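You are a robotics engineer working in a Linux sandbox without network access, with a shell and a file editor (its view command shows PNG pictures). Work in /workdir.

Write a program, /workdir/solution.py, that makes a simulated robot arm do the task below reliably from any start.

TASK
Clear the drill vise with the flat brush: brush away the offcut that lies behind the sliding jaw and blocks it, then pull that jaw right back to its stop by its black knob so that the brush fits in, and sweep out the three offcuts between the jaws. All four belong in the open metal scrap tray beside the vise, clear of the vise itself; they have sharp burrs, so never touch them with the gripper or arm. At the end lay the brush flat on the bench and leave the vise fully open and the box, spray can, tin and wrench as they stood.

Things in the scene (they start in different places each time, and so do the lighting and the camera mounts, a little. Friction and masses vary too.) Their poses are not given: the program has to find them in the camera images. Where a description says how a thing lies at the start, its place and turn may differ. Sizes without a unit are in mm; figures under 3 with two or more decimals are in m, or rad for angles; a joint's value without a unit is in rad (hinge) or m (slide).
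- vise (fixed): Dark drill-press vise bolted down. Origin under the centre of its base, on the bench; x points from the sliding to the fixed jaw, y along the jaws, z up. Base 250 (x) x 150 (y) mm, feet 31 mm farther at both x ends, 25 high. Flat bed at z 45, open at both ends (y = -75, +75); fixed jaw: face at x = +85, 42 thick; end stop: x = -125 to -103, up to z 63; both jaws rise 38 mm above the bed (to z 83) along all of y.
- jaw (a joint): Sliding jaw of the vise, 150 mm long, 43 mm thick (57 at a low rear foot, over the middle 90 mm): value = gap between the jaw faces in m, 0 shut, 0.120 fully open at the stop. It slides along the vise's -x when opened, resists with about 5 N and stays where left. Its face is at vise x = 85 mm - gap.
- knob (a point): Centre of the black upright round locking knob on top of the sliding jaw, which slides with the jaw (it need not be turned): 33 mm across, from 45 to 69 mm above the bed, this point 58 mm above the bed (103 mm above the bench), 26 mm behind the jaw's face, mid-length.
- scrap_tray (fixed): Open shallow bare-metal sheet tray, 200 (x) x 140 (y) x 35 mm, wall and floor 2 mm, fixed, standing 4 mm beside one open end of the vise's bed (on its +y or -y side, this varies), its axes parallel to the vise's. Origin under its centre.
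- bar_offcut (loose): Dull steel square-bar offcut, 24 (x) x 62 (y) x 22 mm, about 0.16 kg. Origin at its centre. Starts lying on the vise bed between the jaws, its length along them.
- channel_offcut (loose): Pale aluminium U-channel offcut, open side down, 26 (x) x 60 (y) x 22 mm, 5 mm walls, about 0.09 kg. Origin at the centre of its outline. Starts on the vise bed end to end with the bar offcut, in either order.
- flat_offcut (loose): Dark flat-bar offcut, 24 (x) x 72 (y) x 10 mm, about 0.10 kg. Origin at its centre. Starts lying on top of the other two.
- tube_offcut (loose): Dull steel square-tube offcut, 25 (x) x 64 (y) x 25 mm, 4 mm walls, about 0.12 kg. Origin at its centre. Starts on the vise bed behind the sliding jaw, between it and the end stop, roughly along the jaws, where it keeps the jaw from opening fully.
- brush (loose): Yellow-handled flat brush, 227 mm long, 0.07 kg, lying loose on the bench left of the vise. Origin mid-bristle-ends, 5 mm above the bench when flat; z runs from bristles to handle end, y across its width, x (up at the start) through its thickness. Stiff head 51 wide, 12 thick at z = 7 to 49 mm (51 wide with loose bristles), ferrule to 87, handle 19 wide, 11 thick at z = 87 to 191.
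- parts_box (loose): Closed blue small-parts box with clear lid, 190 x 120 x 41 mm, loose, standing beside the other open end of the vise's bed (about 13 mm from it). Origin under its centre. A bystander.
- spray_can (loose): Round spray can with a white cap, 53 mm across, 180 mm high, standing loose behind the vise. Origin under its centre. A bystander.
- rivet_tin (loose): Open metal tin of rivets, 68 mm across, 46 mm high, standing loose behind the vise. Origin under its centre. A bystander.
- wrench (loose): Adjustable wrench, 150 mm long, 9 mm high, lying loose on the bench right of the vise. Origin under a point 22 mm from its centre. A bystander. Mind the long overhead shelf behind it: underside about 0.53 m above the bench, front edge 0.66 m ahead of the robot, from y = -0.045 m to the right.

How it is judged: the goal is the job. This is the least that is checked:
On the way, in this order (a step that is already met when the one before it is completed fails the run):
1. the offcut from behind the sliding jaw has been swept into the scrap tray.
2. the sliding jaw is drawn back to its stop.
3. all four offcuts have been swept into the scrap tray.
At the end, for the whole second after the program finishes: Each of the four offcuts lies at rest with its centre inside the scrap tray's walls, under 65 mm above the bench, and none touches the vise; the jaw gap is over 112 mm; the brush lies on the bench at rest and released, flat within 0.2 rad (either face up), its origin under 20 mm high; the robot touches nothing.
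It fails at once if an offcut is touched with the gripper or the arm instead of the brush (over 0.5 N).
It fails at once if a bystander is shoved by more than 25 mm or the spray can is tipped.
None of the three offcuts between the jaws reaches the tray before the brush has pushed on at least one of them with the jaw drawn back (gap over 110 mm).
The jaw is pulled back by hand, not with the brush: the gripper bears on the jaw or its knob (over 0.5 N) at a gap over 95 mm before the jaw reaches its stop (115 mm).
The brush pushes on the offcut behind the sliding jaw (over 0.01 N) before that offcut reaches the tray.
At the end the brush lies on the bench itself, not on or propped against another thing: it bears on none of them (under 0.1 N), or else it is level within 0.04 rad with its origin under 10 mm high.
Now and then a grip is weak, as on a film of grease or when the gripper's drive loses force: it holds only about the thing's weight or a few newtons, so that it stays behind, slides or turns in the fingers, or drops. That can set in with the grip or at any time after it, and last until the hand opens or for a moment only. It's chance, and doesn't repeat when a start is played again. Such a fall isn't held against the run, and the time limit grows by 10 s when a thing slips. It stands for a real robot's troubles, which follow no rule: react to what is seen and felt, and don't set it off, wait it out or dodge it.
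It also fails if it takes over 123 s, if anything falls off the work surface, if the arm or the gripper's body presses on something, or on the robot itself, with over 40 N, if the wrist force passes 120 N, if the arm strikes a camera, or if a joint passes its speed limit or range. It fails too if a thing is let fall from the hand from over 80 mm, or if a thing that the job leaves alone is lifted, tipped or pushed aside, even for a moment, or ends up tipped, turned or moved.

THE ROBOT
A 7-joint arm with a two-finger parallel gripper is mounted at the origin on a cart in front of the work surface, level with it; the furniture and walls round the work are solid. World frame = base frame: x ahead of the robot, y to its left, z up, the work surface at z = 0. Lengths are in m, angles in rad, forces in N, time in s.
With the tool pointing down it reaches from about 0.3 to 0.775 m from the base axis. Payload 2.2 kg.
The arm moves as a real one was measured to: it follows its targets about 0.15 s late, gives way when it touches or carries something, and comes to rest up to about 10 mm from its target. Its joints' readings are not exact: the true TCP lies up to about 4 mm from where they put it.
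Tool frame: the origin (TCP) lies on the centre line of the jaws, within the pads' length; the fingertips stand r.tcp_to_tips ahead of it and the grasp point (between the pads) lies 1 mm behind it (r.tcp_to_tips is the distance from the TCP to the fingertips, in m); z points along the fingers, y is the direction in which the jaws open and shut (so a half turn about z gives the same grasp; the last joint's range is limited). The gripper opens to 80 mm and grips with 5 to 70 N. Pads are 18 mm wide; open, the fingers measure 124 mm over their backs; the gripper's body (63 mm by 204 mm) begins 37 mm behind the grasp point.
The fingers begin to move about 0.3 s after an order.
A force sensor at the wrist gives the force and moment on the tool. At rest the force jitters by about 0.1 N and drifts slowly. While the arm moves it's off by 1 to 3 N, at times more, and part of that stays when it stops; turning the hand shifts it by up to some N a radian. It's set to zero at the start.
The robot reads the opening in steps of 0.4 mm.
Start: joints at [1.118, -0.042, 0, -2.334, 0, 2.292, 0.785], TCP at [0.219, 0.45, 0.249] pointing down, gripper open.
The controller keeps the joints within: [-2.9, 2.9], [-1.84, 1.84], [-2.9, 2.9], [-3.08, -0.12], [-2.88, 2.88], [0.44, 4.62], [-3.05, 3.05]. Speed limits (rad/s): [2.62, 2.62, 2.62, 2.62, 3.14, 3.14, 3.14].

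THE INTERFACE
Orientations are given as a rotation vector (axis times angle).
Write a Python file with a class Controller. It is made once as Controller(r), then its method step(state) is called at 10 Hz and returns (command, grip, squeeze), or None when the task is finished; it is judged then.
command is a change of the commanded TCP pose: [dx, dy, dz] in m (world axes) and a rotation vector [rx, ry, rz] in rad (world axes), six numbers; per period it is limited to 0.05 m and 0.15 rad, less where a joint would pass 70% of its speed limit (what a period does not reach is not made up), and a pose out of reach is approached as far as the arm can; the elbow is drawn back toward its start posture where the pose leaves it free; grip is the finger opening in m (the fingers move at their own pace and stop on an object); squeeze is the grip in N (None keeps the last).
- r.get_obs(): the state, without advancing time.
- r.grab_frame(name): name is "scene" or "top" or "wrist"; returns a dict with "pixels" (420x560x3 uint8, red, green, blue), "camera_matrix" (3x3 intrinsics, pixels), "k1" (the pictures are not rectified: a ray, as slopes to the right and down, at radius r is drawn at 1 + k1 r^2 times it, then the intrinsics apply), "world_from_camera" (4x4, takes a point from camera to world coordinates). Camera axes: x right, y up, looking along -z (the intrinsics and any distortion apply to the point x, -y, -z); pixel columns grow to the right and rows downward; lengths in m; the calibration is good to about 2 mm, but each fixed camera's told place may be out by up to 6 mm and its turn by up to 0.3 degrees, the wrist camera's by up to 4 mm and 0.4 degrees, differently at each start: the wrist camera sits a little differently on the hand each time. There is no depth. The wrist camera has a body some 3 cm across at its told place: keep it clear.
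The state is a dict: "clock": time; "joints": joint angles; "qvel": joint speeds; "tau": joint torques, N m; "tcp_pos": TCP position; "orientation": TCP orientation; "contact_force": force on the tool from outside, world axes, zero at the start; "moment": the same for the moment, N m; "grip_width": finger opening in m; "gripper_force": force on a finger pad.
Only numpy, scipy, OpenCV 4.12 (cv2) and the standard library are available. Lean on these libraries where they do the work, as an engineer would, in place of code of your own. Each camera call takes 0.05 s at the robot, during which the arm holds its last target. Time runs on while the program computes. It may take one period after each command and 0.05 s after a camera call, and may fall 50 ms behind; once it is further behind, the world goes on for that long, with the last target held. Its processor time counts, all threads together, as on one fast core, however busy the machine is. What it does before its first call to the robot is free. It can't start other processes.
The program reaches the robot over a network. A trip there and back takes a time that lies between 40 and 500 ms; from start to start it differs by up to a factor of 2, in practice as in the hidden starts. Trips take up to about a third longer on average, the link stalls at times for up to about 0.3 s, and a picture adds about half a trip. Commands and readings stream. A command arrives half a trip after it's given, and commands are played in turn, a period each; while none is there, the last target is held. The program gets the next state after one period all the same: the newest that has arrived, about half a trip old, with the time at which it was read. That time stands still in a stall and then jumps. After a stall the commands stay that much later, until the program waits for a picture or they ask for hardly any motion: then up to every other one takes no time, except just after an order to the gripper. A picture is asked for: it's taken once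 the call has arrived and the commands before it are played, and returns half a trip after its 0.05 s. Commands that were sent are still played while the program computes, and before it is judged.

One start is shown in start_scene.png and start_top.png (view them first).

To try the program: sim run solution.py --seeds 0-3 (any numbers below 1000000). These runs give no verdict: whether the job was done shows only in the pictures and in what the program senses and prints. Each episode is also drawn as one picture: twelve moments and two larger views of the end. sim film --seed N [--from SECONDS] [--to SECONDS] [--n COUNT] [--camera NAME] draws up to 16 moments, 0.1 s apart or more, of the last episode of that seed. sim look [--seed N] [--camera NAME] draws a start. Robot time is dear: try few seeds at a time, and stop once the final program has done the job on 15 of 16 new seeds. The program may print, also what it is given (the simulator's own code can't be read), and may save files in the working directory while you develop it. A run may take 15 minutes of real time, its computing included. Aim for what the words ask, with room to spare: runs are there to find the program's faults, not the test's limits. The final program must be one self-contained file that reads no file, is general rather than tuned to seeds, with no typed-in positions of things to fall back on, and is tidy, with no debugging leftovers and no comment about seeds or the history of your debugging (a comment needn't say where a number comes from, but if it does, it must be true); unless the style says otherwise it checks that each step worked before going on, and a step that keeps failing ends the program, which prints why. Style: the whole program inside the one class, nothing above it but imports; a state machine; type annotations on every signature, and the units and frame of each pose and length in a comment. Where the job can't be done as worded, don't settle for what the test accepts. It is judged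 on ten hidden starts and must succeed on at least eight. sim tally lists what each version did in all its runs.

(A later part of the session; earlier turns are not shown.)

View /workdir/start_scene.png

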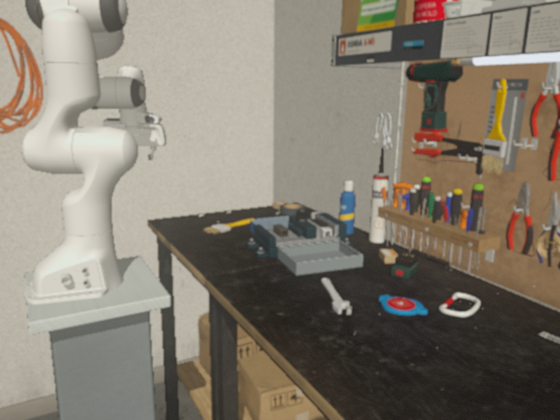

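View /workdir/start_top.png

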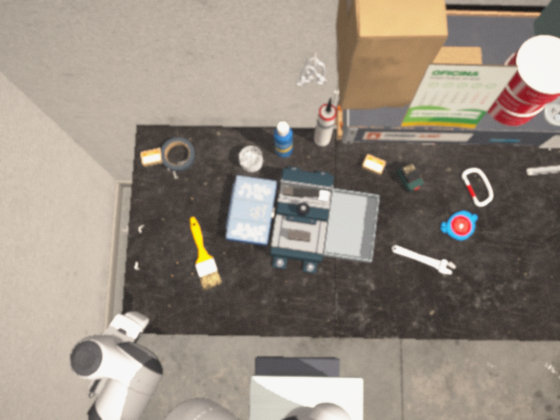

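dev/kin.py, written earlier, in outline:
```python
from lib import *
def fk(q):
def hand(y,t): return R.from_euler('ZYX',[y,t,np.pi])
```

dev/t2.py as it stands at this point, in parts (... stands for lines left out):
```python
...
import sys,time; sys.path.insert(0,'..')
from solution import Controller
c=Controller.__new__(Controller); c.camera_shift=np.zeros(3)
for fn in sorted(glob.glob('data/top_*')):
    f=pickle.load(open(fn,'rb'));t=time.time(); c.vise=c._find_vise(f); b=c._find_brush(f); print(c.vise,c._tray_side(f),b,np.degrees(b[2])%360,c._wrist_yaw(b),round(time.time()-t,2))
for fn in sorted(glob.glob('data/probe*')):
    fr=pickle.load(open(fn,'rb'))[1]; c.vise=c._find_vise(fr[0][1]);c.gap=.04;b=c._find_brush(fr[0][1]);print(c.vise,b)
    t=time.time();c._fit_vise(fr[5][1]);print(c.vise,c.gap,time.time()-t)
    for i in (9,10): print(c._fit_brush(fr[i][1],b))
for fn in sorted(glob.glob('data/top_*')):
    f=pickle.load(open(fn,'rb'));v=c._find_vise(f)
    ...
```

```bash
cd /workdir; cat > solution.py <<'E'
from collections import Counter, deque
from typing import Any, Callable, Generator

import cv2
import numpy as np
from scipy.optimize import least_squares
from scipy.spatial.transform import Rotation


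class Controller:
    """Clears the drill vise with the flat brush.

    State machine (each state is a generator that yields once a period and returns the next state):

        survey -> pick -> carry -> sweep -> lay_down -> inspect -> open_jaw -> pick ... inspect -> end

    A doubtful grip leads to lay_down and a new pick, a lost brush to rescue, and an offcut left
    on the vise to another sweep. A step that keeps failing ends the program.

    Lengths are in m, angles in rad, forces in N, times in s. Frames and poses:
      world  the robot's base frame, bench at z = 0.
      vise   origin under the vise's centre, x towards the fixed jaw, y along the jaws, z up.
      brush  origin in the handle at HOLD_AT, x towards the bristles, y across, z up when flat.
      tool   origin at the TCP, z along the fingers, x towards the wrist camera.
      flat pose  [x, y, yaw] of the vise or the brush, world frame.
      hand pose  [x, y, z, yaw, tilt] of the TCP, world frame. yaw is the heading of tool x and is
                 not wrapped; tilt is 0 with the fingers down, pi/2 with tool x (the brush) down.
    """

    DT = 0.1                # s, control period
    LAG = 0.45              # s, usual time from a command until its effect is read
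    LAST_TOUCH_UP = 84.0    # s, latest start of a repeat sweep that ends within the time limit
    MAX_FAILURES = 4        # of any one step
    GRIP = 70.0             # N

    # Vise and tray: m, vise frame.
    BED_Z, STOP_Z, JAW_Z, KNOB_Z, KNOB_TOP = 0.045, 0.063, 0.083, 0.103, 0.114
    HALF_BED = 0.075        # y of the bed's open ends
    FACE_X = 0.085          # face of the fixed jaw
    STOP_X = -0.103         # face of the end stop
    FULL_GAP = 0.120
    JAW_FOOT = 0.057        # rear of the sliding jaw's foot, behind its face
    KNOB_BACK = 0.026       # knob, behind the sliding jaw's face
    TRAY_FAR_Y = 0.219      # |y| of the tray's outer wall

    # Brush: m. OUTLINE is the yellow handle as [distance from the bristle ends, half width].
    OUTLINE = ((0.087, 0.0268), (0.091, 0.0265), (0.105, 0.0155), (0.130, 0.0075), (0.150, 0.0100),
               (0.168, 0.0120), (0.198, 0.0125), (0.226, 0.0062), (0.231, 0.0020))
    HOLD_AT = 0.150         # from the bristle ends to the place gripped
    BRUSH_Z = 0.006         # world z of the brush frame when it lies on the bench
    TRAVEL_Z = 0.30         # world z of the TCP at which a hanging brush clears the knob

    def __init__(self, r: Any) -> None:
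        self.r = r
        self.obs = r.get_obs()
        self.cmd_pos = np.array(self.obs["tcp_pos"], float)             # commanded TCP, m, world
        self.cmd_rot = Rotation.from_rotvec(self.obs["orientation"])    # and its orientation
        self.goal = np.r_[self.cmd_pos, self.cmd_rot.as_euler("ZYX")[0], 0.0]   # hand pose wanted
        self.bias = np.zeros(6)         # added to the goal against the arm's sag: m and rad, world
        self.adapt = False              # whether this period's reading may update the bias
        self.history: deque = deque(maxlen=10)      # (clock, goal position, cmd_pos, cmd_rot)
        self.moved_at = 0.0             # s, clock when the last move was sent
        self.opening = 0.08             # m, between the fingers

        self.vise = np.zeros(3)         # flat pose
        self.gap = 0.0                  # m, between the jaws
        self.side = 1                   # sign of the tray's y, vise frame
        self.steel_tint = 0.0           # tint above which a pixel on the bed or tray is steel
        self.lane = 0.0                 # m, vise x along which the next sweep runs
        self.lean = 1                   # sign of the wrist's vise y from the brush in a sweep

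        self.brush = np.zeros(3)        # flat pose, as last seen on the bench
        self.home: np.ndarray | None = None     # hand pose at which the brush is laid down
        self.handle = self._handle_edges()
        self.tool_from_camera = np.eye(4)       # wrist camera, m, tool frame
        self.seat = np.zeros(3)         # firmly gripped brush: y and z in m, turn about z, tool frame
        self.slide = 0.0                # m, brush frame's shift along the brush, towards the bristles
        self.pivot = 0.0                # rad, brush's turn in the fingers, bristles towards tool z
        self.length = self.HOLD_AT      # m, from the TCP to the bristle ends
        self.holding = False
        self.swept = False              # a sweep has been made and not yet inspected

        self.failures: Counter = Counter()
        self.stop_reason = ""
        self.state = "survey"
        self.routine = self._survey()

    def step(self, state: dict) -> tuple[np.ndarray, float, float] | None:
        self.obs = state
        if self.holding and state["grip_width"] < 0.008:
            self._fail("hold", "the brush has left the fingers")
            self._enter("rescue")
        while self.state != "end":
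            try:
                next(self.routine)
                return self._servo(), self.opening, self.GRIP
            except StopIteration as finished:
                self._enter(finished.value)
        print(f"Stopped: {self.stop_reason}" if self.stop_reason else "Done: the vise is clear and open.")
        return None

    def _enter(self, state: str) -> None:
        """Switches state. Once it has given up, the program only puts the brush down."""
        self.holding = self.holding and state != "rescue"
        self.state = "end" if self.stop_reason and not self.holding else state
        if self.state != "end":
            self.routine = getattr(self, "_" + self.state)()

    def _fail(self, step: str, why: str) -> None:
        print(f"{self.obs['clock']:.1f} s: {why}")
        self.failures[step] += 1
        if self.failures[step] >= self.MAX_FAILURES:
            self.stop_reason = f"{why} (failure {self.failures[step]} of this step)"

    # ---------------------------------------------------------------- states

    def _survey(self) -> Generator[None, None, str]:
        """Finds the vise, the tray and the brush from above, then measures the vise close up."""
        top = self._grab("top")
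        vise, brush = self._find_vise(top), self._find_brush(top, self.BRUSH_Z)
        if vise is None or brush is None:
            self._fail("survey", f"the {'vise' if vise is None else 'brush'} is not in the top picture")
            return "survey"
        self.vise, self.brush = vise, brush
        self.side = self._tray_side(top)
        view = yield from self._view_vise(self._inspection_pose())
        if view is None:
            return "end"
        frame, self.vise = view
        tray = self._plan_view(frame, self.vise, np.arange(-0.097, 0.097, 0.001),
                               self.side * np.arange(0.085, self.TRAY_FAR_Y - 0.003, 0.001), 0.035)
        self.steel_tint = float(np.percentile(self._tint(tray), 92)) + 0.095
        self.lane = sum(self._bay()) / 2
        return "pick"

    def _pick(self) -> Generator[None, None, str]:
        """Grips the handle from straight above, fingertips on the bench, and lifts it a little."""
        self.opening = 0.05
        if not (yield from self._view_brush()):
            self._fail("pick", "the brush does not lie flat where it was expected")
            return "rescue" if self.home is not None else "survey"
        grasp = np.r_[self.brush[:2], self.r.tcp_to_tips, self._hand_yaw(self.brush), 0.0]
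        floor = yield from self._touch(grasp)
        if floor is None:
            self._fail("pick", "the fingertips did not reach the bench beside the brush")
            yield from self._move(self._raised(self.goal, 0.1))
            return "pick"
        grasp[2] = floor
        if self.home is None:
            self.home = grasp
        if not ((yield from self._close(0.012, 0.026)) and self._note_seat()):
            self._fail("pick", "no firm grip on the brush")
            yield from self._release(0.05, 0.1)
            return "pick"
        self.holding = True
        yield from self._move(self._raised(grasp, 0.06))
        if self._grip_is_sound(0.15):
            return "carry"
        self._fail("hold", "the brush slipped as it was lifted")
        self.holding = False
        yield from self._touch(grasp)
        yield from self._release(0.05, 0.1)
        return "pick"

    def _carry(self) -> Generator[None, None, str]:
        """Stands the brush upright and gauges its length by touching the top of the sliding jaw."""
        self.lean = self._choose_lean()
        self.length = self.HOLD_AT + self.slide - 0.006
        x, y = self.FACE_X - self.gap - 0.028, -self.side * 0.05        # m, vise frame
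        yield from self._travel(self._tip_pose(x, y, self.JAW_Z + 0.07))
        sound = self._grip_is_sound(0.8)
        if sound:
            yield from self._arrive()
            slide, pivot = self.slide, self.pivot
            self.length = self.HOLD_AT + slide - 0.006
            contact = yield from self._touch(self._tip_pose(x, y, self.JAW_Z))
            if contact is not None:
                self.length = contact - self.JAW_Z
            yield from self._move(self._tip_pose(x, y, self.JAW_Z + 0.02))
            sound = (self._grip_is_sound(0.8) and contact is not None
                     and abs(self.slide - slide) < 0.002 and abs(self.pivot - pivot) < 0.1)
        if sound:
            return "sweep"
        self._fail("hold", "the brush is not held firmly enough to sweep")
        return "lay_down"

    def _sweep(self) -> Generator[None, None, str]:
        """Lowers the brush beyond the far end of the bed and pushes along it, well into the tray."""
        s, lane = self.side, self.lane
        rear, front = self._bay()
        entry = float(np.clip(lane, rear + 0.040, front - 0.040))       # m, vise x, clear of the jaws' ends
        start = -s * (self.HALF_BED + 0.023)                            # m, vise y, over the parts box
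        yield from self._move(self._tip_pose(entry, start, self.JAW_Z + 0.02))
        yield from self._move(self._tip_pose(entry, start, self.BED_Z + 0.022))
        clear = yield from self._creep([self._tip_pose(entry, start, self.BED_Z + 0.009)], 0.03, 6.0)
        if clear and (yield from self._settle(0.003)):
            self.swept = True
            clear = yield from self._creep([self._tip_pose(entry, -s * 0.07, self.BED_Z + 0.008),
                                            self._tip_pose(lane, -s * 0.04, self.BED_Z + 0.004),
                                            self._tip_pose(lane, s * 0.07, self.BED_Z + 0.003),
                                            self._tip_pose(lane, s * 0.13, self.BED_Z + 0.002)], 0.075, 9.0)
        if not (clear and self.swept):
            self._fail("sweep", "the brush's way along the bed was blocked")
        yield from self._wait(0.2)
        return "lay_down"

    def _lay_down(self) -> Generator[None, None, str]:
        """Puts the brush back where it was found, lets go and checks that it lies flat."""
        yield from self._travel(self._raised(self.home, 0.22))
        if not self._track_brush():
            self.slide, self.pivot = 0.03, 1.3
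        yield from self._arrive()
        ahead = np.array([np.cos(self.home[3]), np.sin(self.home[3]), 0, 0, 0])
        rest, length = self.home - self.slide * ahead, self.HOLD_AT + self.slide
        if self.pivot > 0.2:
            # A drooping brush lands on its bristles and is swung down about them.
            arc = [self._raised(rest + length * (1 - np.cos(a)) * ahead, length * np.sin(a))
                   for a in np.linspace(self.pivot, 0.15, 5)]
            yield from self._move(self._raised(arc[0], 0.02))
            yield from self._move(*arc, speed=0.12)
        if (yield from self._touch(rest)) is None and self.obs["tcp_pos"][2] > rest[2] + 0.03:
            self._fail("lay", "the hand was blocked on its way down to the bench")
            return "end" if self.stop_reason else "lay_down"
        yield from self._release(0.05, 0.1)
        self.brush = self.home[[0, 1, 3]]
        flat = yield from self._view_brush()
        turn = (self.brush[2] - self.home[3] + np.pi) % (2 * np.pi) - np.pi
        if not flat or np.linalg.norm(self.brush[:2] - self.home[:2]) > 0.025 or abs(turn) > 0.2:
            self._fail("lay", "the brush does not lie flat in its place")
            return "rescue"
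        return "inspect" if self.swept else "pick"

    def _inspect(self) -> Generator[None, None, str]:
        """Checks that the swept bay is empty and that nothing hangs between the bed and the tray."""
        self.opening, self.swept = 0.08, False
        view = yield from self._view_vise(self._inspection_pose())
        if view is None:
            return "end"
        on_bed, on_edge = self._left_on_bed(*view), self._left_on_edge(*view)
        if on_bed is not None or on_edge is not None:
            why = f"an offcut is still on the vise's {'edge' if on_bed is None else 'bed'}"
            self._fail("sweep", why)
            if on_bed is None and self.obs["clock"] > self.LAST_TOUCH_UP:
                self.stop_reason = f"{why}, and there is no time for another sweep"
            self._aim_at(on_edge if on_bed is None else on_bed)
            return "pick"
        if not self._steel_in_tray(*view):
            self.stop_reason = "the swept bay is empty, but no offcut is seen in the tray"
        return "end" if self.gap > self.FULL_GAP - 0.005 else "open_jaw"

    def _open_jaw(self) -> Generator[None, None, str]:
        """Takes the knob between the fingers, one of them behind it, and draws it to the stop."""
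        self.opening = 0.06
        z = self.KNOB_Z + 0.002         # m, TCP, vise frame
        knob = self._at(self.FACE_X - self.gap - self.KNOB_BACK, 0, z, np.pi / 2)
        beyond_stop = self._at(self.FACE_X - self.FULL_GAP - self.KNOB_BACK - 0.016, 0, z, np.pi / 2)
        yield from self._travel(self._raised(knob, 0.045))
        yield from self._arrive()
        if ((yield from self._creep([knob], 0.045, 7.0)) and (yield from self._settle(0.004))
                and (yield from self._close(0.026, 0.042, 10.0))):
            yield from self._creep([beyond_stop], 0.07, 30.0, adapt=False)
            yield from self._wait(0.5)
            self.goal[:2] += 0.6 * (self.obs["tcp_pos"][:2] - self.goal[:2])
        yield from self._release(0.06, 0.05)
        view = yield from self._view_vise(self._at(0, -0.01, 0.25, np.pi / 2))
        if view is None:
            return "end"
        if self.gap < self.FULL_GAP - 0.003:
            self._fail("jaw", f"the jaw stands at a gap of {self.gap * 1000:.0f} mm")
            return "open_jaw"
        # This view is a quarter turn from the survey's, so the two fix the camera's mounting error.
        dx, dy = (self.vise - view[1])[:2]
        self.vise = np.r_[view[1][:2] + [(dx - dy) / 2, (dx + dy) / 2], (self.vise[2] + view[1][2]) / 2]
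        self._aim_at(self.FACE_X)
        return "pick"

    def _rescue(self) -> Generator[None, None, str]:
        """Looks for a brush that has fallen, takes it up as it lies and brings it back to its place."""
        self.opening = 0.04
        yield from self._travel(np.r_[self.home[:2], self.TRAVEL_Z, self.home[3:]])
        yield from self._arrive()
        flat = self._find_brush(self._grab("wrist"), 0.03)
        if flat is None:
            flat = self._find_brush(self._grab("top"), 0.03)
        pose = None if flat is None else np.r_[flat, 0.09, 0.0]
        for _ in range(2):
            if pose is not None:
                height = max(pose[3] + 0.14, 0.21 if self._to_vise(pose[:2])[0] > 0.03 else 0.15)
                yield from self._travel(np.r_[pose[:2], height, self._hand_yaw(pose), 0.0])
                yield from self._arrive()
                frame = self._grab("wrist")
                pose = self._locate_fallen(frame)
        grasp = None if pose is None else self._rescue_grasp(frame, pose)
        if grasp is None:
            self._fail("rescue", "the fallen brush is " + ("not in sight" if pose is None else "not safe to grip"))
            return "rescue"
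        yield from self._touch(grasp, depth=0.007)
        if not (yield from self._close(0.008, 0.030)):
            self._fail("rescue", "no firm grip on the fallen brush")
            yield from self._release(0.04, 0.1)
            return "rescue"
        self.holding, self.slide, self.pivot = True, 0.0, pose[4]
        return "lay_down"

    # ---------------------------------------------------------------- steps shared by the states

    def _view_vise(self, pose: np.ndarray) -> Generator[None, None, tuple[dict, np.ndarray] | None]:
        """Looks from a hand pose and updates the gap. Returns the picture and the vise's flat pose in it."""
        yield from self._travel(pose)
        yield from self._wait(0.3)
        while not self.stop_reason:
            frame = self._grab("wrist")
            fit, score = self._fit_vise(frame)
            if score > 0.55 and np.linalg.norm(fit[:2] - self.vise[:2]) < 0.03:
                self.gap = float(fit[3])
                return frame, fit[:3]
            self._fail("view", "the vise does not match the wrist picture")
            yield from self._move(self._raised(self.goal, 0.02))
        return None

    def _view_brush(self) -> Generator[None, None, bool]:
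        """Looks from just above the brush's last pose and updates it, if the brush lies flat there."""
        yield from self._travel(np.r_[self.brush[:2], 0.12, self._hand_yaw(self.brush), 0.0])
        yield from self._wait(0.2)
        frame = self._grab("wrist")
        edges = self.handle + [0, 0, self.BRUSH_Z]
        for guess in (self._find_brush(frame, self.BRUSH_Z), self.brush):
            if guess is not None:
                fit, score = self._fit_edges(frame, self._yellow(frame["pixels"]),
                                             lambda p: self._place(p, edges), guess, (30, 12, 5))
                if score > 0.65:
                    self.brush = fit
                    yield from self._arrive()
                    return True
        return False

    def _close(self, narrowest: float, widest: float, least: float = 50.0) -> Generator[None, None, bool]:
        """Shuts the fingers. True once they squeeze with `least` N on a thing of the expected width (m)."""
        self.opening = 0.0
        yield from self._wait(0.5)
        for _ in range(14):
            if narrowest < self.obs["grip_width"] < widest and self.obs["gripper_force"] > least:
                return True
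            yield
        return False

    def _release(self, opening: float, rise: float) -> Generator[None, None, None]:
        """Opens the fingers to `opening` (m), then raises the hand by `rise` (m)."""
        self.opening, self.holding = opening, False
        yield from self._wait(0.7)
        yield from self._move(self._raised(self.goal, rise))

    def _grip_is_sound(self, most_pivot: float) -> bool:
        """Whether the brush is seen in the hand, hardly slid, turned under `most_pivot` and squeezed."""
        return (self._track_brush() and abs(self.slide) < 0.02 and -0.15 < self.pivot < most_pivot
                and self.obs["gripper_force"] > 0.6 * self.GRIP)

    # ---------------------------------------------------------------- geometry

    @staticmethod
    def _rotation(pose: np.ndarray) -> Rotation:
        """Tool orientation (world frame) of a hand pose."""
        return Rotation.from_euler("ZYX", [pose[3], pose[4], np.pi])

    @staticmethod
    def _raised(pose: np.ndarray, rise: float) -> np.ndarray:
        """The hand pose `rise` (m) higher."""
        return pose + [0, 0, rise, 0, 0]

    @staticmethod
    def _place(flat: np.ndarray, points: np.ndarray) -> np.ndarray:
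        """Takes points (m) from the frame with this flat pose to the world frame."""
        c, s = np.cos(flat[2]), np.sin(flat[2])
        return points @ np.array([[c, s, 0], [-s, c, 0], [0, 0, 1]]) + [flat[0], flat[1], 0]

    def _to_vise(self, xy: np.ndarray) -> np.ndarray:
        """Takes [x, y] (m) from the world frame to the vise frame."""
        c, s = np.cos(self.vise[2]), np.sin(self.vise[2])
        return (xy - self.vise[:2]) @ np.array([[c, -s], [s, c]])

    def _at(self, x: float, y: float, z: float, yaw: float, tilt: float = 0.0) -> np.ndarray:
        """Hand pose from a TCP position (m) and a yaw in the vise frame."""
        return np.r_[self._place(self.vise, np.array([x, y, z])), self.vise[2] + yaw, tilt]

    def _tip_pose(self, x: float, y: float, z: float) -> np.ndarray:
        """Hand pose that holds the brush upright, square to the jaws, its tip at x, y, z (m, vise frame)."""
        return self._at(x, y, z + self.length, self.lean * np.pi / 2, np.pi / 2 - self.pivot)

    def _inspection_pose(self) -> np.ndarray:
        """Hand pose that has the wrist camera straight above the slot between the bed and the tray."""
        return self._at(0.015, self.side * (self.HALF_BED + 0.002) - 0.016, 0.28, np.pi)

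    def _bay(self) -> tuple[float, float]:
        """Vise x (m) of the walls of the bay to clear: behind the sliding jaw until that is drawn back."""
        face = self.FACE_X - self.gap
        return (face, self.FACE_X) if self.gap > self.FULL_GAP - 0.005 else (self.STOP_X, face - self.JAW_FOOT)

    def _aim_at(self, x: float) -> None:
        """Sets the lane as near to vise x (m) as the walls of the bay allow."""
        rear, front = self._bay()
        self.lane = float(np.clip(x, rear + 0.033, front - 0.033))

    @staticmethod
    def _hand_yaw(brush: np.ndarray) -> float:
        """Yaw that turns the camera's side to the bristles, as nearly as the last joint's range allows."""
        middle = np.arctan2(brush[1], brush[0]) + np.pi / 4
        return float(middle + np.clip((brush[2] - middle + np.pi) % (2 * np.pi) - np.pi, -2.9, 2.9))

    def _choose_lean(self) -> int:
        """Has the wrist left of the brush, the shorter turn, unless that stretches the arm too far."""
        shoulder = np.r_[self._to_vise(np.zeros(2)), 0.333]     # m, vise frame
        stretch = {}                                            # m, shoulder to wrist
        for lean in (1, -1):
            y = lean * (0.21 + (0.13 if lean == self.side else 0.10))
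            dx, dy, dz = np.array([max(self.lane, 0.02), y, 0.2]) - shoulder
            stretch[lean] = np.hypot(np.hypot(dx, dz) - 0.088, dy)
        return 1 if stretch[1] < max(0.675, stretch[-1]) else -1

    def _rescue_grasp(self, frame: dict, pose: np.ndarray) -> np.ndarray | None:
        """Hand pose on the handle of a fallen brush that keeps clear of the vise, the can and the offcuts."""
        knob = np.array([self.FACE_X - self.gap - self.KNOB_BACK, 0])       # m, vise frame
        palm = np.stack(np.meshgrid(np.linspace(-0.035, 0.035, 5), np.linspace(-0.105, 0.105, 15), 0), -1)
        fingers = np.stack(np.meshgrid(np.linspace(-0.012, 0.012, 7),
                                       np.outer([-1, 1], np.linspace(0.017, 0.042, 7)), 0), -1)
        tint = self._tint(frame["pixels"])
        for along in (0.0, -0.015, 0.015, -0.03):       # m, brush x
            xy = self._place(pose, np.array([along * np.cos(pose[4]), 0, 0]))[:2]
            z = max(pose[3] - along * np.sin(pose[4]) + 0.002, self.home[2])    # m, TCP, world
            hand = np.r_[xy, self._hand_yaw(pose)]
            under = self._to_vise(self._place(hand, palm).reshape(-1, 3)[:, :2])
            tops = np.select([(under[:, 0] > 0.15) & (np.abs(under[:, 1]) < 0.15),
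                              np.linalg.norm(under - knob, axis=1) < 0.025,
                              (np.abs(under) < [0.13, self.HALF_BED]).all(1)], [0.18, self.KNOB_TOP, self.JAW_Z])
            tips = self._place(hand, fingers).reshape(-1, 3) + [0, 0, z - self.r.tcp_to_tips]
            x, y = self._to_vise(tips[:, :2]).T
            among = (np.abs(x) < 0.1) & (self.side * y > -self.HALF_BED) & (self.side * y < self.TRAY_FAR_Y)
            cols, rows = np.clip(self._project(frame, tips), 0, np.array(tint.shape[::-1]) - 1).astype(int).T
            metal = (tint[rows, cols] > self.steel_tint) | (frame["pixels"][rows, cols].min(1) > 253)
            if tops.max() < z + 0.034 and (z > self.JAW_Z + 0.008 or (among & metal).sum() < 3):
                return np.r_[xy, z, hand[2], 0.0]
        return None

    # ---------------------------------------------------------------- motion

    def _servo(self) -> np.ndarray:
        """The period's command: the change that takes the commanded pose to the goal plus the bias."""
        pos, rot, now = self.obs["tcp_pos"], Rotation.from_rotvec(self.obs["orientation"]), self.obs["clock"]
        if self.adapt and np.abs(self.obs["qvel"]).max() < 0.4:
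            # The sag is taken against the earlier command that the arm is now following.
            _, _, sent_pos, sent_rot = min(
                self.history, key=lambda h: np.linalg.norm(h[1] - pos) + 0.01 * abs(now - h[0] - self.LAG))
            sag = np.r_[sent_pos - pos, (sent_rot * rot.inv()).as_rotvec()]
            limit = np.repeat([0.016, 0.07], 3)
            self.bias = np.clip(self.bias + 0.25 * (sag - self.bias), -limit, limit)
        self.adapt = False
        move = self.goal[:3] + self.bias[:3] - self.cmd_pos
        turn = (Rotation.from_rotvec(self.bias[3:]) * self._rotation(self.goal) * self.cmd_rot.inv()).as_rotvec()
        move *= min(1.0, 0.05 / (np.linalg.norm(move) + 1e-9))
        turn *= min(1.0, 0.15 / (np.linalg.norm(turn) + 1e-9))
        self.cmd_pos, self.cmd_rot = self.cmd_pos + move, Rotation.from_rotvec(turn) * self.cmd_rot
        self.history.append((now, self.goal[:3].copy(), self.cmd_pos, self.cmd_rot))
        return np.r_[move, turn]

    def _error(self) -> tuple[float, float]:
        """Distance (m) and angle (rad) from the TCP to the goal."""
        turn = self._rotation(self.goal) * Rotation.from_rotvec(self.obs["orientation"]).inv()
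        return float(np.linalg.norm(self.obs["tcp_pos"] - self.goal[:3])), float(turn.magnitude())

    def _wait(self, seconds: float) -> Generator[None, None, None]:
        for _ in range(round(seconds / self.DT)):
            yield

    def _samples(self, poses: list[np.ndarray], speed: float) -> np.ndarray:
        """One hand pose a period from the goal through `poses`, at up to `speed` (m/s)."""
        path = np.array([self.goal, *poses])
        legs = np.diff(path, axis=0)
        distance, angle = np.linalg.norm(legs[:, :3], axis=1), np.linalg.norm(legs[:, 3:], axis=1)
        seconds = np.maximum.reduce([distance / speed, angle / 1.3, distance / 0.5 + angle / 1.5])
        times = np.r_[0, np.cumsum(seconds + 1e-6)]
        ticks = np.linspace(0, times[-1], int(times[-1] / self.DT) + 2)[1:]
        return np.column_stack([np.interp(ticks, times, column) for column in path.T])

    def _move(self, *poses: np.ndarray, speed: float = 0.25) -> Generator[None, None, None]:
        """Moves through free space by way of hand poses, with the start, corners and end smoothed."""
        window = deque([self.goal] * 3, maxlen=3)
        for pose in [*self._samples(list(poses), speed), poses[-1], poses[-1]]:
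            window.append(pose)
            self.goal, self.moved_at = np.mean(window, axis=0), self.obs["clock"]
            yield

    def _travel(self, pose: np.ndarray) -> Generator[None, None, None]:
        """Goes to a hand pose over the things on the bench, tilting only near a tilted end of the way."""
        start, way = self.goal, []
        if np.linalg.norm(pose[:2] - start[:2]) > 0.04:
            height = self.TRAVEL_Z if self.holding or start[4] > 0.1 else max(start[2], pose[2], 0.2)
            if start[4] > 0.1 or start[2] < 0.04:
                start = np.r_[start[:2], height - (0.0 if start[4] > 0.1 else 0.1), start[3:]]
                way.append(start)
            for share, end in ((0.3, start), (0.7, pose)):
                via = start + share * (pose - start)
                if end[4] > 0.1:
                    via[3], via[4] = end[3] + np.clip(via[3] - end[3], -0.9, 0.9), 0.4
                elif max(start[4], pose[4]) > 0.1:
                    via[4] = 0.15
                via[2] = max(via[2], height - (0.0 if end[2] > 0.2 else 0.05))
                way.append(via)
        for _ in self._move(*way, pose, speed=0.36):
            self.bias *= 0.8
            yield

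    def _arrive(self) -> Generator[None, None, None]:
        """Waits for the arm to stop, and makes up any motion that the joints' speed limits cut off."""
        for _ in range(25):
            if self.obs["clock"] - self.moved_at > self.LAG and np.abs(self.obs["qvel"]).max() < 0.08:
                distance, angle = self._error()
                if distance < 0.012 and angle < 0.06:
                    return
                self.cmd_pos = np.array(self.obs["tcp_pos"], float)
                self.cmd_rot = Rotation.from_rotvec(self.obs["orientation"])
                self.moved_at = self.obs["clock"] + 0.3
            yield

    def _creep(self, poses: list[np.ndarray], speed: float, most: float,
               adapt: bool = True) -> Generator[None, None, bool]:
        """Follows hand poses closely at `speed` (m/s). Stops with False on a force over `most` (N)."""
        free = np.array(self.obs["contact_force"])
        for pose in self._samples(poses, speed):
            if np.linalg.norm(self.obs["contact_force"] - free) > most:
                self.goal = np.r_[self.obs["tcp_pos"], pose[3:]]
                return False
            self.goal, self.adapt = pose, adapt
            yield
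        return True

    def _settle(self, tolerance: float) -> Generator[None, None, bool]:
        """Closes in to `tolerance` (m) from the goal. False if something is met or it stays far off."""
        free = np.array(self.obs["contact_force"])
        for _ in range(20):
            distance, angle = self._error()
            if np.linalg.norm(self.obs["contact_force"] - free) > 6.0:
                return False
            if distance < tolerance and angle < 8 * tolerance:
                break
            self.adapt = True
            yield
        return self._error()[0] < 2 * tolerance

    def _touch(self, pose: np.ndarray, depth: float = 0.018) -> Generator[None, None, float | None]:
        """Sinks onto a hand pose, at most `depth` (m) past it, until the wrist feels support.

        Returns the TCP's world z (m) at contact; None if there is none, or if it comes too early.
        """
        free = deque([self.obs["contact_force"][2]] * 3, maxlen=5)
        yield from self._move(self._raised(pose, 0.022))
        for _ in range(int((0.022 + depth) / 0.0025) + 7):
            z, force = float(self.obs["tcp_pos"][2]), self.obs["contact_force"][2]
            near = z < pose[2] + 0.009
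            if force - np.median(free) > (3.5 if near else 9.0):
                self.goal[2] = z + 0.001
                return z if near else None
            if not near:
                free.append(force)
            self.goal[2] = max(pose[2] - depth, self.goal[2] - 0.0025)
            self.adapt = z > pose[2] + 0.003
            yield
        return None

    # ---------------------------------------------------------------- pictures

    def _grab(self, name: str) -> dict:
        frame = self.r.grab_frame(name)
        self.obs = self.r.get_obs()
        return frame

    @staticmethod
    def _project(frame: dict, points: np.ndarray) -> np.ndarray:
        """Pixel [column, row] of points (m), given in the frame that the camera's pose is given in."""
        pose, matrix = frame["world_from_camera"], frame["camera_matrix"]
        seen = (points - pose[:3, 3]) @ pose[:3, :3]
        slope = seen[..., :2] * [1, -1] / np.maximum(-seen[..., 2:], 1e-3)
        slope = slope * (1 + frame["k1"] * np.minimum((slope ** 2).sum(-1, keepdims=True), 4))
        return slope * np.diag(matrix)[:2] + matrix[:2, 2]

    def _plan_view(self, frame: dict, flat: np.ndarray, xs: np.ndarray, ys: np.ndarray, z: float) -> np.ndarray:
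        """The picture on a level grid: rows xs, columns ys, height z (m, in the frame with this flat pose)."""
        grid = np.stack(np.broadcast_arrays(xs[:, None], ys[None], z), -1)
        pixels = self._project(frame, self._place(flat, grid)).astype(np.float32)
        return cv2.remap(frame["pixels"], pixels, None, cv2.INTER_LINEAR)

    @staticmethod
    def _teal(pixels: np.ndarray) -> np.ndarray:
        """0 to 1: the vise's paint."""
        r, g, b = cv2.split(pixels.astype(np.float32) + 6)
        return (np.clip((np.log(g / r) - 0.015) / 0.1, 0, 1) * np.clip((0.32 - np.log(b / g)) / 0.1, 0, 1)
                * np.clip((190 - g) / 30, 0, 1))

    @staticmethod
    def _yellow(pixels: np.ndarray) -> np.ndarray:
        """0 to 1: the brush's handle."""
        r, g, b = cv2.split(pixels.astype(np.float32))
        return np.clip(((np.minimum(r, g) - b) / np.maximum(r, 90) - 0.3) / 0.25, 0, 1)

    @staticmethod
    def _tint(pixels: np.ndarray) -> np.ndarray:
        """Log of red over blue: higher on the steel offcuts than on the bed or tray, lit or shaded."""
        smooth = cv2.blur(pixels.astype(np.float32), (3, 3)) + 1
        return np.log(smooth[..., 0] / smooth[..., 2])

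    @staticmethod
    def _edge_points(segments: list, count: int) -> np.ndarray:
        """Points on level segments (m) that have their shape to the left, and the same 1 mm outside."""
        a, b = np.array(segments, float).transpose(1, 0, 2)
        on = a[:, None] + np.linspace(0.1, 0.9, count)[:, None] * (b - a)[:, None]
        right = np.cross(b - a, [0, 0, 1])
        outside = on + 0.001 * (right / np.linalg.norm(right, axis=1, keepdims=True))[:, None]
        return np.stack([on, outside]).reshape(2, -1, 3)

    def _fit_edges(self, frame: dict, image: np.ndarray, model: Callable[[np.ndarray], np.ndarray],
                   guess: np.ndarray, reaches: tuple[int, ...]) -> tuple[np.ndarray, float]:
        """Fits a model's edge points to where `image` falls off, searching `reaches` pixels in turn.

        Returns the model's parameters and the share of its visible points that lie on an edge.
        """
        for reach in reaches:
            on, outside = self._project(frame, model(guess))
            normal = (outside - on) / (np.linalg.norm(outside - on, axis=1, keepdims=True) + 1e-9)
            offsets = np.arange(-reach - 1, reach + 1.1, 0.5)
            lines = (on[:, None] + offsets[:, None] * normal[:, None]).astype(np.float32)
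            profile = cv2.remap(image, lines, None, cv2.INTER_LINEAR, borderMode=cv2.BORDER_REPLICATE)
            drop = cv2.blur(profile[:, :-4] - profile[:, 4:], (3, 1))
            best = np.argmax(drop * (1 - 0.4 * np.abs(offsets[2:-2]) / reach), axis=1)
            visible = ((on > 2) & (on < np.array(image.shape[::-1]) - 3)).all(1)
            found = visible & (drop[np.arange(len(best)), best] > 0.25)
            if found.sum() < 12:
                return guess, 0.0
            edge = on + offsets[2:-2][best, None] * normal

            def misfit(p: np.ndarray) -> np.ndarray:
                return ((self._project(frame, model(p)[0]) - edge) * normal).sum(1)[found]

            fit = least_squares(misfit, guess, loss="soft_l1", f_scale=max(0.5, reach / 8),
                                x_scale="jac", max_nfev=15)
            guess = fit.x
        return guess, float((np.abs(fit.fun) < reach / 2).sum() / max(visible.sum(), 0.7 * len(visible)))

    # ---------------------------------------------------------------- seeing the vise and the offcuts

    def _find_vise(self, top: dict) -> np.ndarray | None:
        """Rough flat pose of the vise, from the three painted bars: end stop, sliding jaw and fixed jaw."""
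        cell, half = 0.003, 55          # m, and cells from the template's centre to its edge
        xs, ys = np.arange(0.2, 0.9, cell), np.arange(-0.3, 0.5, cell)      # m, world
        teal = self._teal(self._plan_view(top, np.zeros(3), xs, ys, 0.07))
        u, v = np.meshgrid(*[np.arange(-half, half + 1) * cell] * 2, indexing="ij")
        best, pose = 0.2, None
        for yaw in np.arange(-0.7, 0.7, 0.035):
            x, y = u * np.cos(yaw) + v * np.sin(yaw), v * np.cos(yaw) - u * np.sin(yaw)
            bars = (np.abs(x + 0.114) < 0.011) | (np.abs(x - 0.017) < 0.019) | (np.abs(x - 0.110) < 0.018)
            shape = (bars & (np.abs(y) < self.HALF_BED)).astype(np.float32)
            _, score, _, (col, row) = cv2.minMaxLoc(cv2.matchTemplate(teal, shape, cv2.TM_CCOEFF) / shape.sum())
            if score > best:
                best, pose = score, np.array([xs[row + half], ys[col + half], yaw])
        return pose

    def _tray_side(self, top: dict) -> int:
        """The tray is at the end of the bed that does not have the blue box."""
        xs, ys = np.arange(-0.08, 0.08, 0.004), np.arange(0.1, 0.19, 0.004)     # m, vise frame
        return max((1, -1), key=lambda s: self._tint(self._plan_view(top, self.vise, xs, s * ys, 0.04)).mean())

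    def _fit_vise(self, frame: dict) -> tuple[np.ndarray, float]:
        """The vise's flat pose followed by the gap (m), from its painted edges, and the fit's score."""
        paint = self.FACE_X - 0.009     # m, vise x where the sliding jaw's paint begins when it is shut
        xs = np.arange(-0.09, 0.08, 0.001)
        profile = self._teal(self._plan_view(frame, self.vise, xs, np.arange(-0.06, 0.06, 0.003), self.JAW_Z)).mean(1)
        edge = np.correlate(profile, np.r_[np.full(24, 1 / 24), np.full(10, -1 / 10)])
        gap = paint - xs[np.argmax(edge) + 24]

        def rim(x0: float, x1: float, z: float) -> list:
            corners = [(x0, -self.HALF_BED, z), (x1, -self.HALF_BED, z), (x1, self.HALF_BED, z), (x0, self.HALF_BED, z)]
            return list(zip(corners, corners[1:] + corners[:1]))

        fixed = self._edge_points(rim(0.092, 0.127, self.JAW_Z) + rim(-0.125, self.STOP_X, self.STOP_Z)[::2]
                                  + rim(-0.125, self.STOP_X, self.BED_Z)[1:2], 12)
        sliding = self._edge_points(rim(paint - 0.034, paint, self.JAW_Z)[:3], 12)

        def model(p: np.ndarray) -> np.ndarray:
            return self._place(p, np.concatenate([fixed, sliding - [p[3], 0, 0]], axis=1))

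        return self._fit_edges(frame, self._teal(frame["pixels"]), model, np.r_[self.vise, gap], (22, 10, 4))

    def _steel(self, plan: np.ndarray) -> np.ndarray:
        """Mask of the steel offcuts in a plan view of the bed or the tray."""
        mask = (self._tint(plan) > self.steel_tint).astype(np.uint8)
        return cv2.morphologyEx(mask, cv2.MORPH_OPEN, np.ones((3, 3), np.uint8))

    def _left_on_bed(self, frame: dict, vise: np.ndarray) -> float | None:
        """Vise x (m) of what is left in the bay, or None if that is empty."""
        rear, front = self._bay()
        xs = np.arange(rear + 0.006, front - 0.002, 0.001)
        plan = self._plan_view(frame, vise, xs, self.side * np.arange(-0.07, 0.072, 0.001), self.BED_Z)
        steel = self._steel(plan)
        if steel.sum() > 150:
            return float(xs[np.nonzero(steel)[0]].mean())
        # The aluminium channel is a bright block of its own size, or a white patch where partly shaded.
        grey = cv2.medianBlur(plan.min(2), 3)
        for level in range(253, 60, -8):
            for outline in cv2.findContours((grey > level).astype(np.uint8), cv2.RETR_EXTERNAL,
                                            cv2.CHAIN_APPROX_SIMPLE)[0]:
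                (_, row), size, _ = cv2.minAreaRect(outline)
                width, length = sorted(size)        # mm
                if (cv2.contourArea(outline) > 0.85 * width * length and 20 < width < 34
                        and (15 if level == 253 else 55) < length < 72):
                    return float(xs[int(row)])
        return None

    def _left_on_edge(self, frame: dict, vise: np.ndarray) -> float | None:
        """Vise x (m) at which something covers the dark slot between the bed and the tray, or None."""
        xs, ys = np.arange(-0.096, 0.096, 0.001), np.arange(0.072, 0.085, 0.0005)       # m, vise frame
        grey = self._plan_view(frame, vise, xs, self.side * ys, 0.04).mean(2) + 1
        covered = grey[:, ys < 0.080].min(1) > 0.8 * grey[:, ys > 0.079].max(1)
        return float(xs[covered].mean()) if covered.sum() >= 4 else None

    def _steel_in_tray(self, frame: dict, vise: np.ndarray) -> bool:
        """Whether steel is seen in the tray."""
        xs, ys = np.arange(-0.096, 0.096, 0.001), np.arange(0.084, self.TRAY_FAR_Y - 0.004, 0.001)
        return bool(self._steel(self._plan_view(frame, vise, xs, self.side * ys, 0.035)).sum() > 40)

    # ---------------------------------------------------------------- seeing the brush

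    def _handle_edges(self) -> np.ndarray:
        """Edge points of the yellow handle (m, brush frame); its edge at the ferrule is on the top face."""
        half = [(self.HOLD_AT - s, width, 0.0) for s, width in self.OUTLINE]
        ring = half + [(x, -y, z) for x, y, z in half[::-1]]
        sides = self._edge_points(list(zip(ring, ring[1:])), 5)
        ferrule = self._edge_points([(ring[-1], ring[0])], 12) + [0, 0, 0.005]
        return np.concatenate([sides, ferrule], axis=1)

    def _find_brush(self, frame: dict, z: float) -> np.ndarray | None:
        """Rough flat pose of the brush, taken to lie at world height z (m): the long yellow blob."""
        cell = 0.002
        xs, ys = np.arange(0.2, 0.8, cell), np.arange(-0.3, 0.65, cell)     # m, world
        mask = (self._yellow(self._plan_view(frame, np.zeros(3), xs, ys, z)) > 0.6).astype(np.uint8)
        count, labels, stats, _ = cv2.connectedComponentsWithStats(mask)
        first, last = self.OUTLINE[0][0], self.OUTLINE[-1][0]
        best, pose = 0.05, None
        for label in np.flatnonzero(stats[1:, cv2.CC_STAT_AREA] > 200) + 1:
            rows, cols = np.nonzero(labels == label)
            points = np.c_[xs[rows], ys[cols]]
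            centre = points.mean(0)
            axes = np.linalg.svd(points - centre, full_matrices=False)[2]
            along, across = axes @ (points - centre).T
            misfit = abs(np.ptp(along) - (last - first))
            if misfit < best:
                head = np.sign(np.mean(along * across ** 2))        # towards the wide end
                shift = (along.min() + along.max()) / 2 + head * ((first + last) / 2 - self.HOLD_AT)
                best, pose = misfit, np.r_[centre + shift * axes[0], np.arctan2(*(head * axes[0])[::-1])]
        return pose

    def _locate_fallen(self, frame: dict) -> np.ndarray | None:
        """Flat pose of a brush lying on anything, followed by its world z (m) and its pitch, bristles down."""
        image = self._yellow(frame["pixels"])

        def model(p: np.ndarray) -> np.ndarray:
            return self._place(p, Rotation.from_euler("y", p[4]).apply(self.handle.reshape(-1, 3))
                               .reshape(2, -1, 3) + [0, 0, p[3]])

        best, pose = 0.55, None
        for z in (0.01, 0.05, 0.09):
            flat = self._find_brush(frame, z)
            for pitch in () if flat is None else (0.3, -0.2):
                fit, score = self._fit_edges(frame, image, model, np.r_[flat, z, pitch], (30, 12, 5))
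                if score > best and -0.01 < fit[3] < 0.15 and abs(fit[4]) < 0.8:
                    best, pose = score, fit
        return pose

    def _held_edges(self, slide: float, pivot: float, seat: np.ndarray) -> np.ndarray:
        """Edge points (m, tool frame) of the part of the handle that sticks out ahead of the fingers."""
        edges = self.handle[:, self.handle[0, :, 0] > 0.012] * [1, -1, -1] + [slide, 0, 0]
        return edges @ Rotation.from_euler("YZ", [-pivot, seat[2]]).as_matrix().T + [0, seat[0], seat[1]]

    def _note_seat(self) -> bool:
        """Records how the brush sits in the fingers while it still lies flat. False if it is not seen."""
        frame = self._grab("wrist")
        tool = np.eye(4)        # TCP, m, world
        tool[:3, :3], tool[:3, 3] = Rotation.from_rotvec(self.obs["orientation"]).as_matrix(), self.obs["tcp_pos"]
        self.tool_from_camera = np.linalg.inv(tool) @ frame["world_from_camera"]
        fit, score = self._fit_edges(dict(frame, world_from_camera=self.tool_from_camera),
                                     self._yellow(frame["pixels"]), lambda p: self._held_edges(p[0], 0.0, p[1:]),
                                     np.array([0, 0.002, 0.002, 0]), (45, 18, 9))
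        if score > 0.6:
            self.slide, self.pivot, self.seat = float(fit[0]), 0.0, fit[1:]
        return score > 0.6

    def _track_brush(self) -> bool:
        """Updates the slide and pivot of the brush in the fingers. False if it is not seen there."""
        frame = dict(self._grab("wrist"), world_from_camera=self.tool_from_camera)
        image = self._yellow(frame["pixels"])

        def model(p: np.ndarray) -> np.ndarray:
            return self._held_edges(p[0], p[1], np.r_[self.seat[:2], p[2]])

        for guess in ((self.slide, self.pivot), (0.0, 0.4), (0.0, 0.8), (0.03, 0.8), (-0.02, 0.0), (0.0, -0.3)):
            fit, score = self._fit_edges(frame, image, model, np.r_[guess, self.seat[2]], (45, 18, 9))
            if score > 0.65:
                self.slide, self.pivot = float(fit[0]), float(fit[1])
                return True
        return False
E
cat > dev/paths.py <<'E'
from kin import *
import sys; sys.path.insert(0,'..')
from solution import Controller
class Rr:
    tcp_to_tips=.008
    def get_obs(s):
        T=fk(q0)[0]; return dict(tcp_pos=T[:3,3],orientation=R.from_matrix(T[:3,:3]).as_rotvec(),clock=0)
lim=np.array([2.62]*4+[3.14]*3)
lo=np.array([-2.9,-1.84,-2.9,-3.08,-2.88,.44,-3.05]);hi=np.array([2.9,1.84,2.9,-.12,2.88,4.62,3.05])
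for fn in sorted(glob.glob('data/top_*')):
    f=pickle.load(open(fn,'rb')); c=Controller(Rr()); c.vise=c._find_vise(f); c.side=c._tray_side(f); b=c._find_brush(f,.006); c.gap=.043
    q=q0.copy(); out=[]; Q=[]; tips=[]; W=[]
    def do(g,name):
        global q
        m=np.zeros(7);n=0
        for _ in g:
            p=c.goal;qa=q.copy();n+=1
            for i in range(3):
                T,J,Ts=fk(q);e=np.r_[p[:3]-T[:3,3],(hand(p[3],p[4])*R.from_matrix(T[:3,:3]).inv()).as_rotvec()]
                Ji=J.T@np.linalg.inv(J@J.T+1e-4*np.eye(6));q=q+Ji@e+.015*(np.eye(7)-Ji@J)@(q0-q)
            m=np.maximum(m,abs(q-qa)*10/lim);Q.append(q);W.append(Ts[6][:3,3])
            if c.holding and name!='sw':
                for t in (T[:3,3]+.15*T[:3,0],T[:3,3]-[0,0,.15]):
                    v=c._to_vise(t[:2])
                    if abs(v[0])<.16 and abs(v[1])<.1 and name=='carry' or (name=='back' and abs(v[1])<.1 and n>6): tips.append(t[2])
        out.append('%s %.1fs %.2f(q%d)'%(name,n/10,m.max(),m.argmax()+1))
    home=np.r_[b[:2],.01,c._hand_yaw(b),0]
    do(c._travel(c._inspection_pose()),'view')
    for job in (0,1):
        c.lane=sum(c._bay())/2 if job==0 else .052; c.lean=c._choose_lean(); out.append('L%d'%c.lean)
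        do(c._travel(c._raised(home,.11)),'hov'); list(c._move(c._raised(home,.06))); c.holding=True
        qs,_=go(q,c._raised(home,.11),c._raised(home,.06),5);q=qs[-1]
        do(c._travel(c._tip_pose(.085-c.gap-.028,-c.side*.05,.153)),'carry')
        do(c._move(c._tip_pose(c.lane,-c.side*.098,.1),c._tip_pose(c.lane,-c.side*.098,.05),c._tip_pose(c.lane,c.side*.13,.05),speed=.1),'sw')
        do(c._travel(c._raised(home,.22)),'back'); c.holding=False
        do(c._travel(c._raised(home,.11)),'dn');do(c._travel(c._inspection_pose()),'view')
        if job==0: do(c._travel(c._at(.016,0,.15,np.pi/2)),'knob'); do(c._travel(c._at(0,0,.25,np.pi/2)),'up'); c.gap=.12
    Q=np.array(Q);W=np.array(W)
    print(' '.join(o for o in out if o[:2] not in('sw','dn','up') and (o[0]=='L' or o[:4] in('carr','back') or float(o.split()[2][:4])>.55)),'| marg %.2f q4 %.2f tip %.3f wx %.2f'%(min((Q-lo).min(),(hi-Q).min()),Q[:,3].max(),min(tips),W[:,0].max()))
E
cd dev; python3 paths.py
cat > t5.py <<'E'
from lib import *
import sys,time; sys.path.insert(0,'..')
from solution import Controller
c=Controller.__new__(Controller); c.handle=c._handle_edges()
for s in sys.argv[1:]:
    log,fr=load(s); X=[x for x in fr if x['state'] in('inspect','survey','open_jaw') and x['name']=='wrist']
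    c.side=int(X[-1]['v']['side'])
    for x in X:
        c.vise=x['v']['vise'];t=time.time(); f=x['f']; p,sc=c._fit_vise(f); c.gap=p[3]; v=p[:3]
        if x['state']=='survey':
            tray=c._plan_view(f,v,np.arange(-.097,.097,.001),c.side*np.arange(.085,.216,.001),.035); c.steel_tint=float(np.percentile(c._tint(tray),92))+.095
        xs,ys=np.arange(-0.096,0.096,0.001),np.arange(0.072,0.085,0.0005);g=c._plan_view(f,v,xs,c.side*ys,.04).mean(2)+1
        ra=np.sort(g[:,ys<.08].min(1)/g[:,ys>.079].max(1))[-4]
        rear,front=c._bay(); bed=c._plan_view(f,v,np.arange(rear+.006,front-.002,.001),c.side*np.arange(-.07,.072,.001),.045)
        tr=c._plan_view(f,v,xs,c.side*np.arange(.084,.215,.001),.035)
        print(s,x['state'],p,'%.2f'%sc,*(() if x['state']=='open_jaw' else (c._left_on_bed(f,v),c._left_on_edge(f,v),'ratio %.2f'%ra,'bedtint %.3f'%(np.percentile(c._tint(bed),98)-c.steel_tint),'tray',c._steel(tr).sum())))
E
python3 t5.py 1 2 3 4
```

```text
L1 carry 2.6s 0.33(q7) back 3.0s 0.32(q7) L-1 carry 4.6s 0.35(q7) back 5.0s 0.34(q7) | marg 0.60 q4 -1.47 tip 0.150 wx 0.63
L1 carry 2.7s 0.36(q7) back 3.1s 0.36(q2) L1 carry 2.7s 0.37(q7) back 3.1s 0.35(q7) | marg 0.57 q4 -1.42 tip 0.150 wx 0.53
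L-1 carry 5.0s 0.35(q7) back 5.4s 0.34(q7) L-1 carry 4.9s 0.35(q7) back 5.4s 0.33(q7) | marg 0.61 q4 -1.48 tip 0.150 wx 0.65
L1 carry 2.5s 0.39(q7) back 2.9s 0.39(q2) L1 carry 2.5s 0.40(q7) back 2.9s 0.42(q5) | marg 0.35 q4 -1.67 tip 0.150 wx 0.57
L-1 carry 5.3s 0.36(q7) back 5.3s 0.41(q7) L-1 carry 5.3s 0.37(q7) back 5.3s 0.40(q5) | marg 0.71 q4 -1.20 tip 0.135 wx 0.67
L1 carry 2.8s 0.38(q7) back 3.2s 0.36(q7) L-1 carry 4.9s 0.36(q7) back 5.2s 0.36(q7) | marg 0.54 q4 -1.51 tip 0.150 wx 0.59
L1 carry 3.1s 0.38(q7) back 2.9s 0.43(q7) L-1 carry 5.1s 0.36(q7) back 5.0s 0.39(q7) | marg 0.72 q4 -1.13 tip 0.140 wx 0.69
L1 carry 2.4s 0.35(q6) back 2.2s 0.32(q6) L-1 carry 3.1s 0.31(q5) back 3.2s 0.32(q5) | marg 0.55 q4 -1.12 tip 0.111 wx 0.70
L-1 carry 3.6s 0.29(q5) back 3.4s 0.37(q5) L-1 carry 3.5s 0.30(q5) back 3.5s 0.36(q5) | marg 0.73 q4 -1.35 tip 0.121 wx 0.71
L-1 carry 5.0s 0.35(q7) back 5.3s 0.36(q7) L-1 carry 4.9s 0.36(q7) back 5.4s 0.34(q7) | marg 0.68 q4 -1.51 tip 0.150 wx 0.68
L1 carry 2.9s 0.36(q7) back 3.3s 0.39(q2) L1 carry 2.9s 0.36(q7) back 3.3s 0.38(q7) | marg 0.56 q4 -1.59 tip 0.150 wx 0.55
L-1 carry 3.2s 0.32(q5) back 3.1s 0.38(q5) L-1 carry 3.1s 0.33(q5) back 3.2s 0.36(q5) | marg 0.64 q4 -1.58 tip 0.104 wx 0.66
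L-1 carry 5.4s 0.34(q7) back 5.3s 0.39(q5) L-1 carry 5.4s 0.35(q7) back 5.3s 0.38(q5) | marg 0.61 q4 -1.36 tip 0.147 wx 0.64
L1 carry 2.7s 0.32(q7) back 3.1s 0.36(q2) L1 carry 2.7s 0.32(q7) back 3.1s 0.35(q5) | marg 0.58 q4 -1.44 tip 0.150 wx 0.56
L1 carry 3.1s 0.47(q7) back 3.5s 0.46(q7) L1 carry 3.1s 0.47(q7) back 3.5s 0.51(q7) | marg 0.39 q4 -1.47 tip 0.150 wx 0.61
L1 carry 2.6s 0.38(q5) back 2.5s 0.39(q7) L1 carry 2.7s 0.38(q5) back 2.4s 0.36(q7) | marg 0.69 q4 -1.51 tip 0.138 wx 0.58
L1 carry 2.6s 0.32(q5) back 2.5s 0.41(q7) L1 carry 2.7s 0.34(q2) back 2.4s 0.40(q7) | marg 0.67 q4 -1.42 tip 0.130 wx 0.55
L-1 carry 5.2s 0.38(q7) back 5.5s 0.38(q7) L-1 carry 5.2s 0.38(q7) back 5.6s 0.37(q7) | marg 0.61 q4 -1.38 tip 0.150 wx 0.68
L-1 carry 5.3s 0.34(q7) back 5.1s 0.39(q7) L-1 carry 5.2s 0.35(q7) back 5.1s 0.37(q5) | marg 0.69 q4 -1.33 tip 0.145 wx 0.65
L-1 carry 5.4s 0.38(q7) back 5.7s 0.42(q2) L-1 carry 5.4s 0.38(q7) back 5.7s 0.37(q7) | marg 0.50 q4 -1.78 tip 0.150 wx 0.56
L1 carry 2.4s 0.35(q6) back 2.6s 0.30(q2) L-1 carry 3.2s 0.32(q5) back 3.7s 0.28(q4) | marg 0.49 q4 -1.21 tip 0.150 wx 0.69
L1 carry 3.3s 0.41(q7) back 3.1s 0.45(q7) L1 carry 3.3s 0.41(q7) back 3.1s 0.40(q7) | marg 0.66 q4 -1.30 tip 0.144 wx 0.56
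L1 carry 3.3s 0.40(q7) back 3.7s 0.42(q7) L1 carry 3.3s 0.40(q7) back 3.8s 0.39(q7) | marg 0.35 q4 -1.44 tip 0.150 wx 0.59
L-1 carry 5.2s 0.34(q7) back 5.0s 0.38(q7) L-1 carry 5.2s 0.34(q7) back 5.0s 0.37(q5) | marg 0.72 q4 -1.00 tip 0.145 wx 0.69
L-1 carry 4.5s 0.34(q7) back 4.8s 0.34(q7) L-1 carry 4.5s 0.35(q7) back 4.8s 0.33(q7) | marg 0.62 q4 -1.15 tip 0.150 wx 0.74
L-1 carry 4.7s 0.37(q5) back 5.1s 0.35(q7) L-1 carry 4.7s 0.37(q5) back 5.1s 0.34(q7) | marg 0.65 q4 -1.32 tip 0.150 wx 0.66
L1 carry 2.6s 0.33(q7) back 3.0s 0.38(q5) L1 carry 2.6s 0.34(q7) back 3.0s 0.39(q5) | marg 0.50 q4 -1.52 tip 0.150 wx 0.55
L1 carry 3.2s 0.45(q7) back 3.0s 0.47(q7) L1 carry 3.2s 0.44(q7) back 3.0s 0.43(q7) | marg 0.54 q4 -1.71 tip 0.143 wx 0.52
L1 carry 2.7s 0.31(q7) back 2.5s 0.44(q7) L1 carry 2.7s 0.31(q7) back 2.5s 0.39(q7) | marg 0.65 q4 -1.12 tip 0.132 wx 0.58
L1 carry 2.6s 0.30(q6) back 2.3s 0.29(q6) L1 carry 2.5s 0.30(q5) back 2.5s 0.28(q4) | marg 0.59 q4 -1.35 tip 0.137 wx 0.64
L1 carry 3.8s 0.41(q7) back 3.5s 0.49(q7) L-1 carry 5.8s 0.41(q7) back 5.9s 0.42(q7) | marg 0.12 q4 -1.43 tip 0.135 wx 0.59
L-1 carry 5.5s 0.38(q7) back 5.4s 0.43(q7) L-1 carry 5.4s 0.39(q7) back 5.4s 0.41(q7) | marg 0.55 q4 -1.38 tip 0.136 wx 0.66
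1 survey [0.571  0.1194 0.2274 0.0433] 0.91 -0.06266858940744621 None ratio 0.52 bedtint 0.061 tray 0
1 inspect [0.5707 0.1194 0.2251 0.0434] 0.88 None None ratio 0.47 bedtint -0.035 tray 859
1 open_jaw [0.5656 0.1182 0.2286 0.1205] 0.93
1 inspect [0.5706 0.1193 0.2276 0.1207] 0.90 None None ratio 0.44 bedtint -0.033 tray 3699
2 survey [ 0.5509  0.1421 -0.205   0.0461] 0.96 -0.06952937884722996 None ratio 0.27 bedtint 0.079 tray 0
2 inspect [ 0.5509  0.142  -0.204   0.046 ] 0.94 None None ratio 0.26 bedtint -0.074 tray 1552
2 open_jaw [ 0.5478  0.1378 -0.2048  0.0826] 0.97
2 inspect [ 0.5507  0.1417 -0.2038  0.0625] 0.93 None None ratio 0.22 bedtint -0.083 tray 4895
3 survey [0.5125 0.0573 0.0429 0.0408] 0.92 -0.07010685071574639 None ratio 0.33 bedtint 0.090 tray 0
3 inspect [0.5125 0.0572 0.0415 0.0409] 0.89 None None ratio 0.43 bedtint -0.040 tray 1543
3 open_jaw [0.511  0.0568 0.0437 0.1207] 0.88
3 inspect [0.5126 0.0573 0.0417 0.1209] 0.88 None None ratio 0.39 bedtint -0.035 tray 4810
4 survey [ 0.5252  0.0883 -0.2041  0.0466] 0.88 -0.06152962206332988 None ratio 0.31 bedtint 0.103 tray 0
4 inspect [ 0.5252  0.0881 -0.2033  0.0467] 0.87 None None ratio 0.33 bedtint -0.038 tray 586
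4 open_jaw [ 0.5237  0.0877 -0.2049  0.1192] 0.83
4 inspect [ 0.5248  0.0882 -0.2033  0.1201] 0.88 None None ratio 0.33 bedtint -0.035 tray 3338
```

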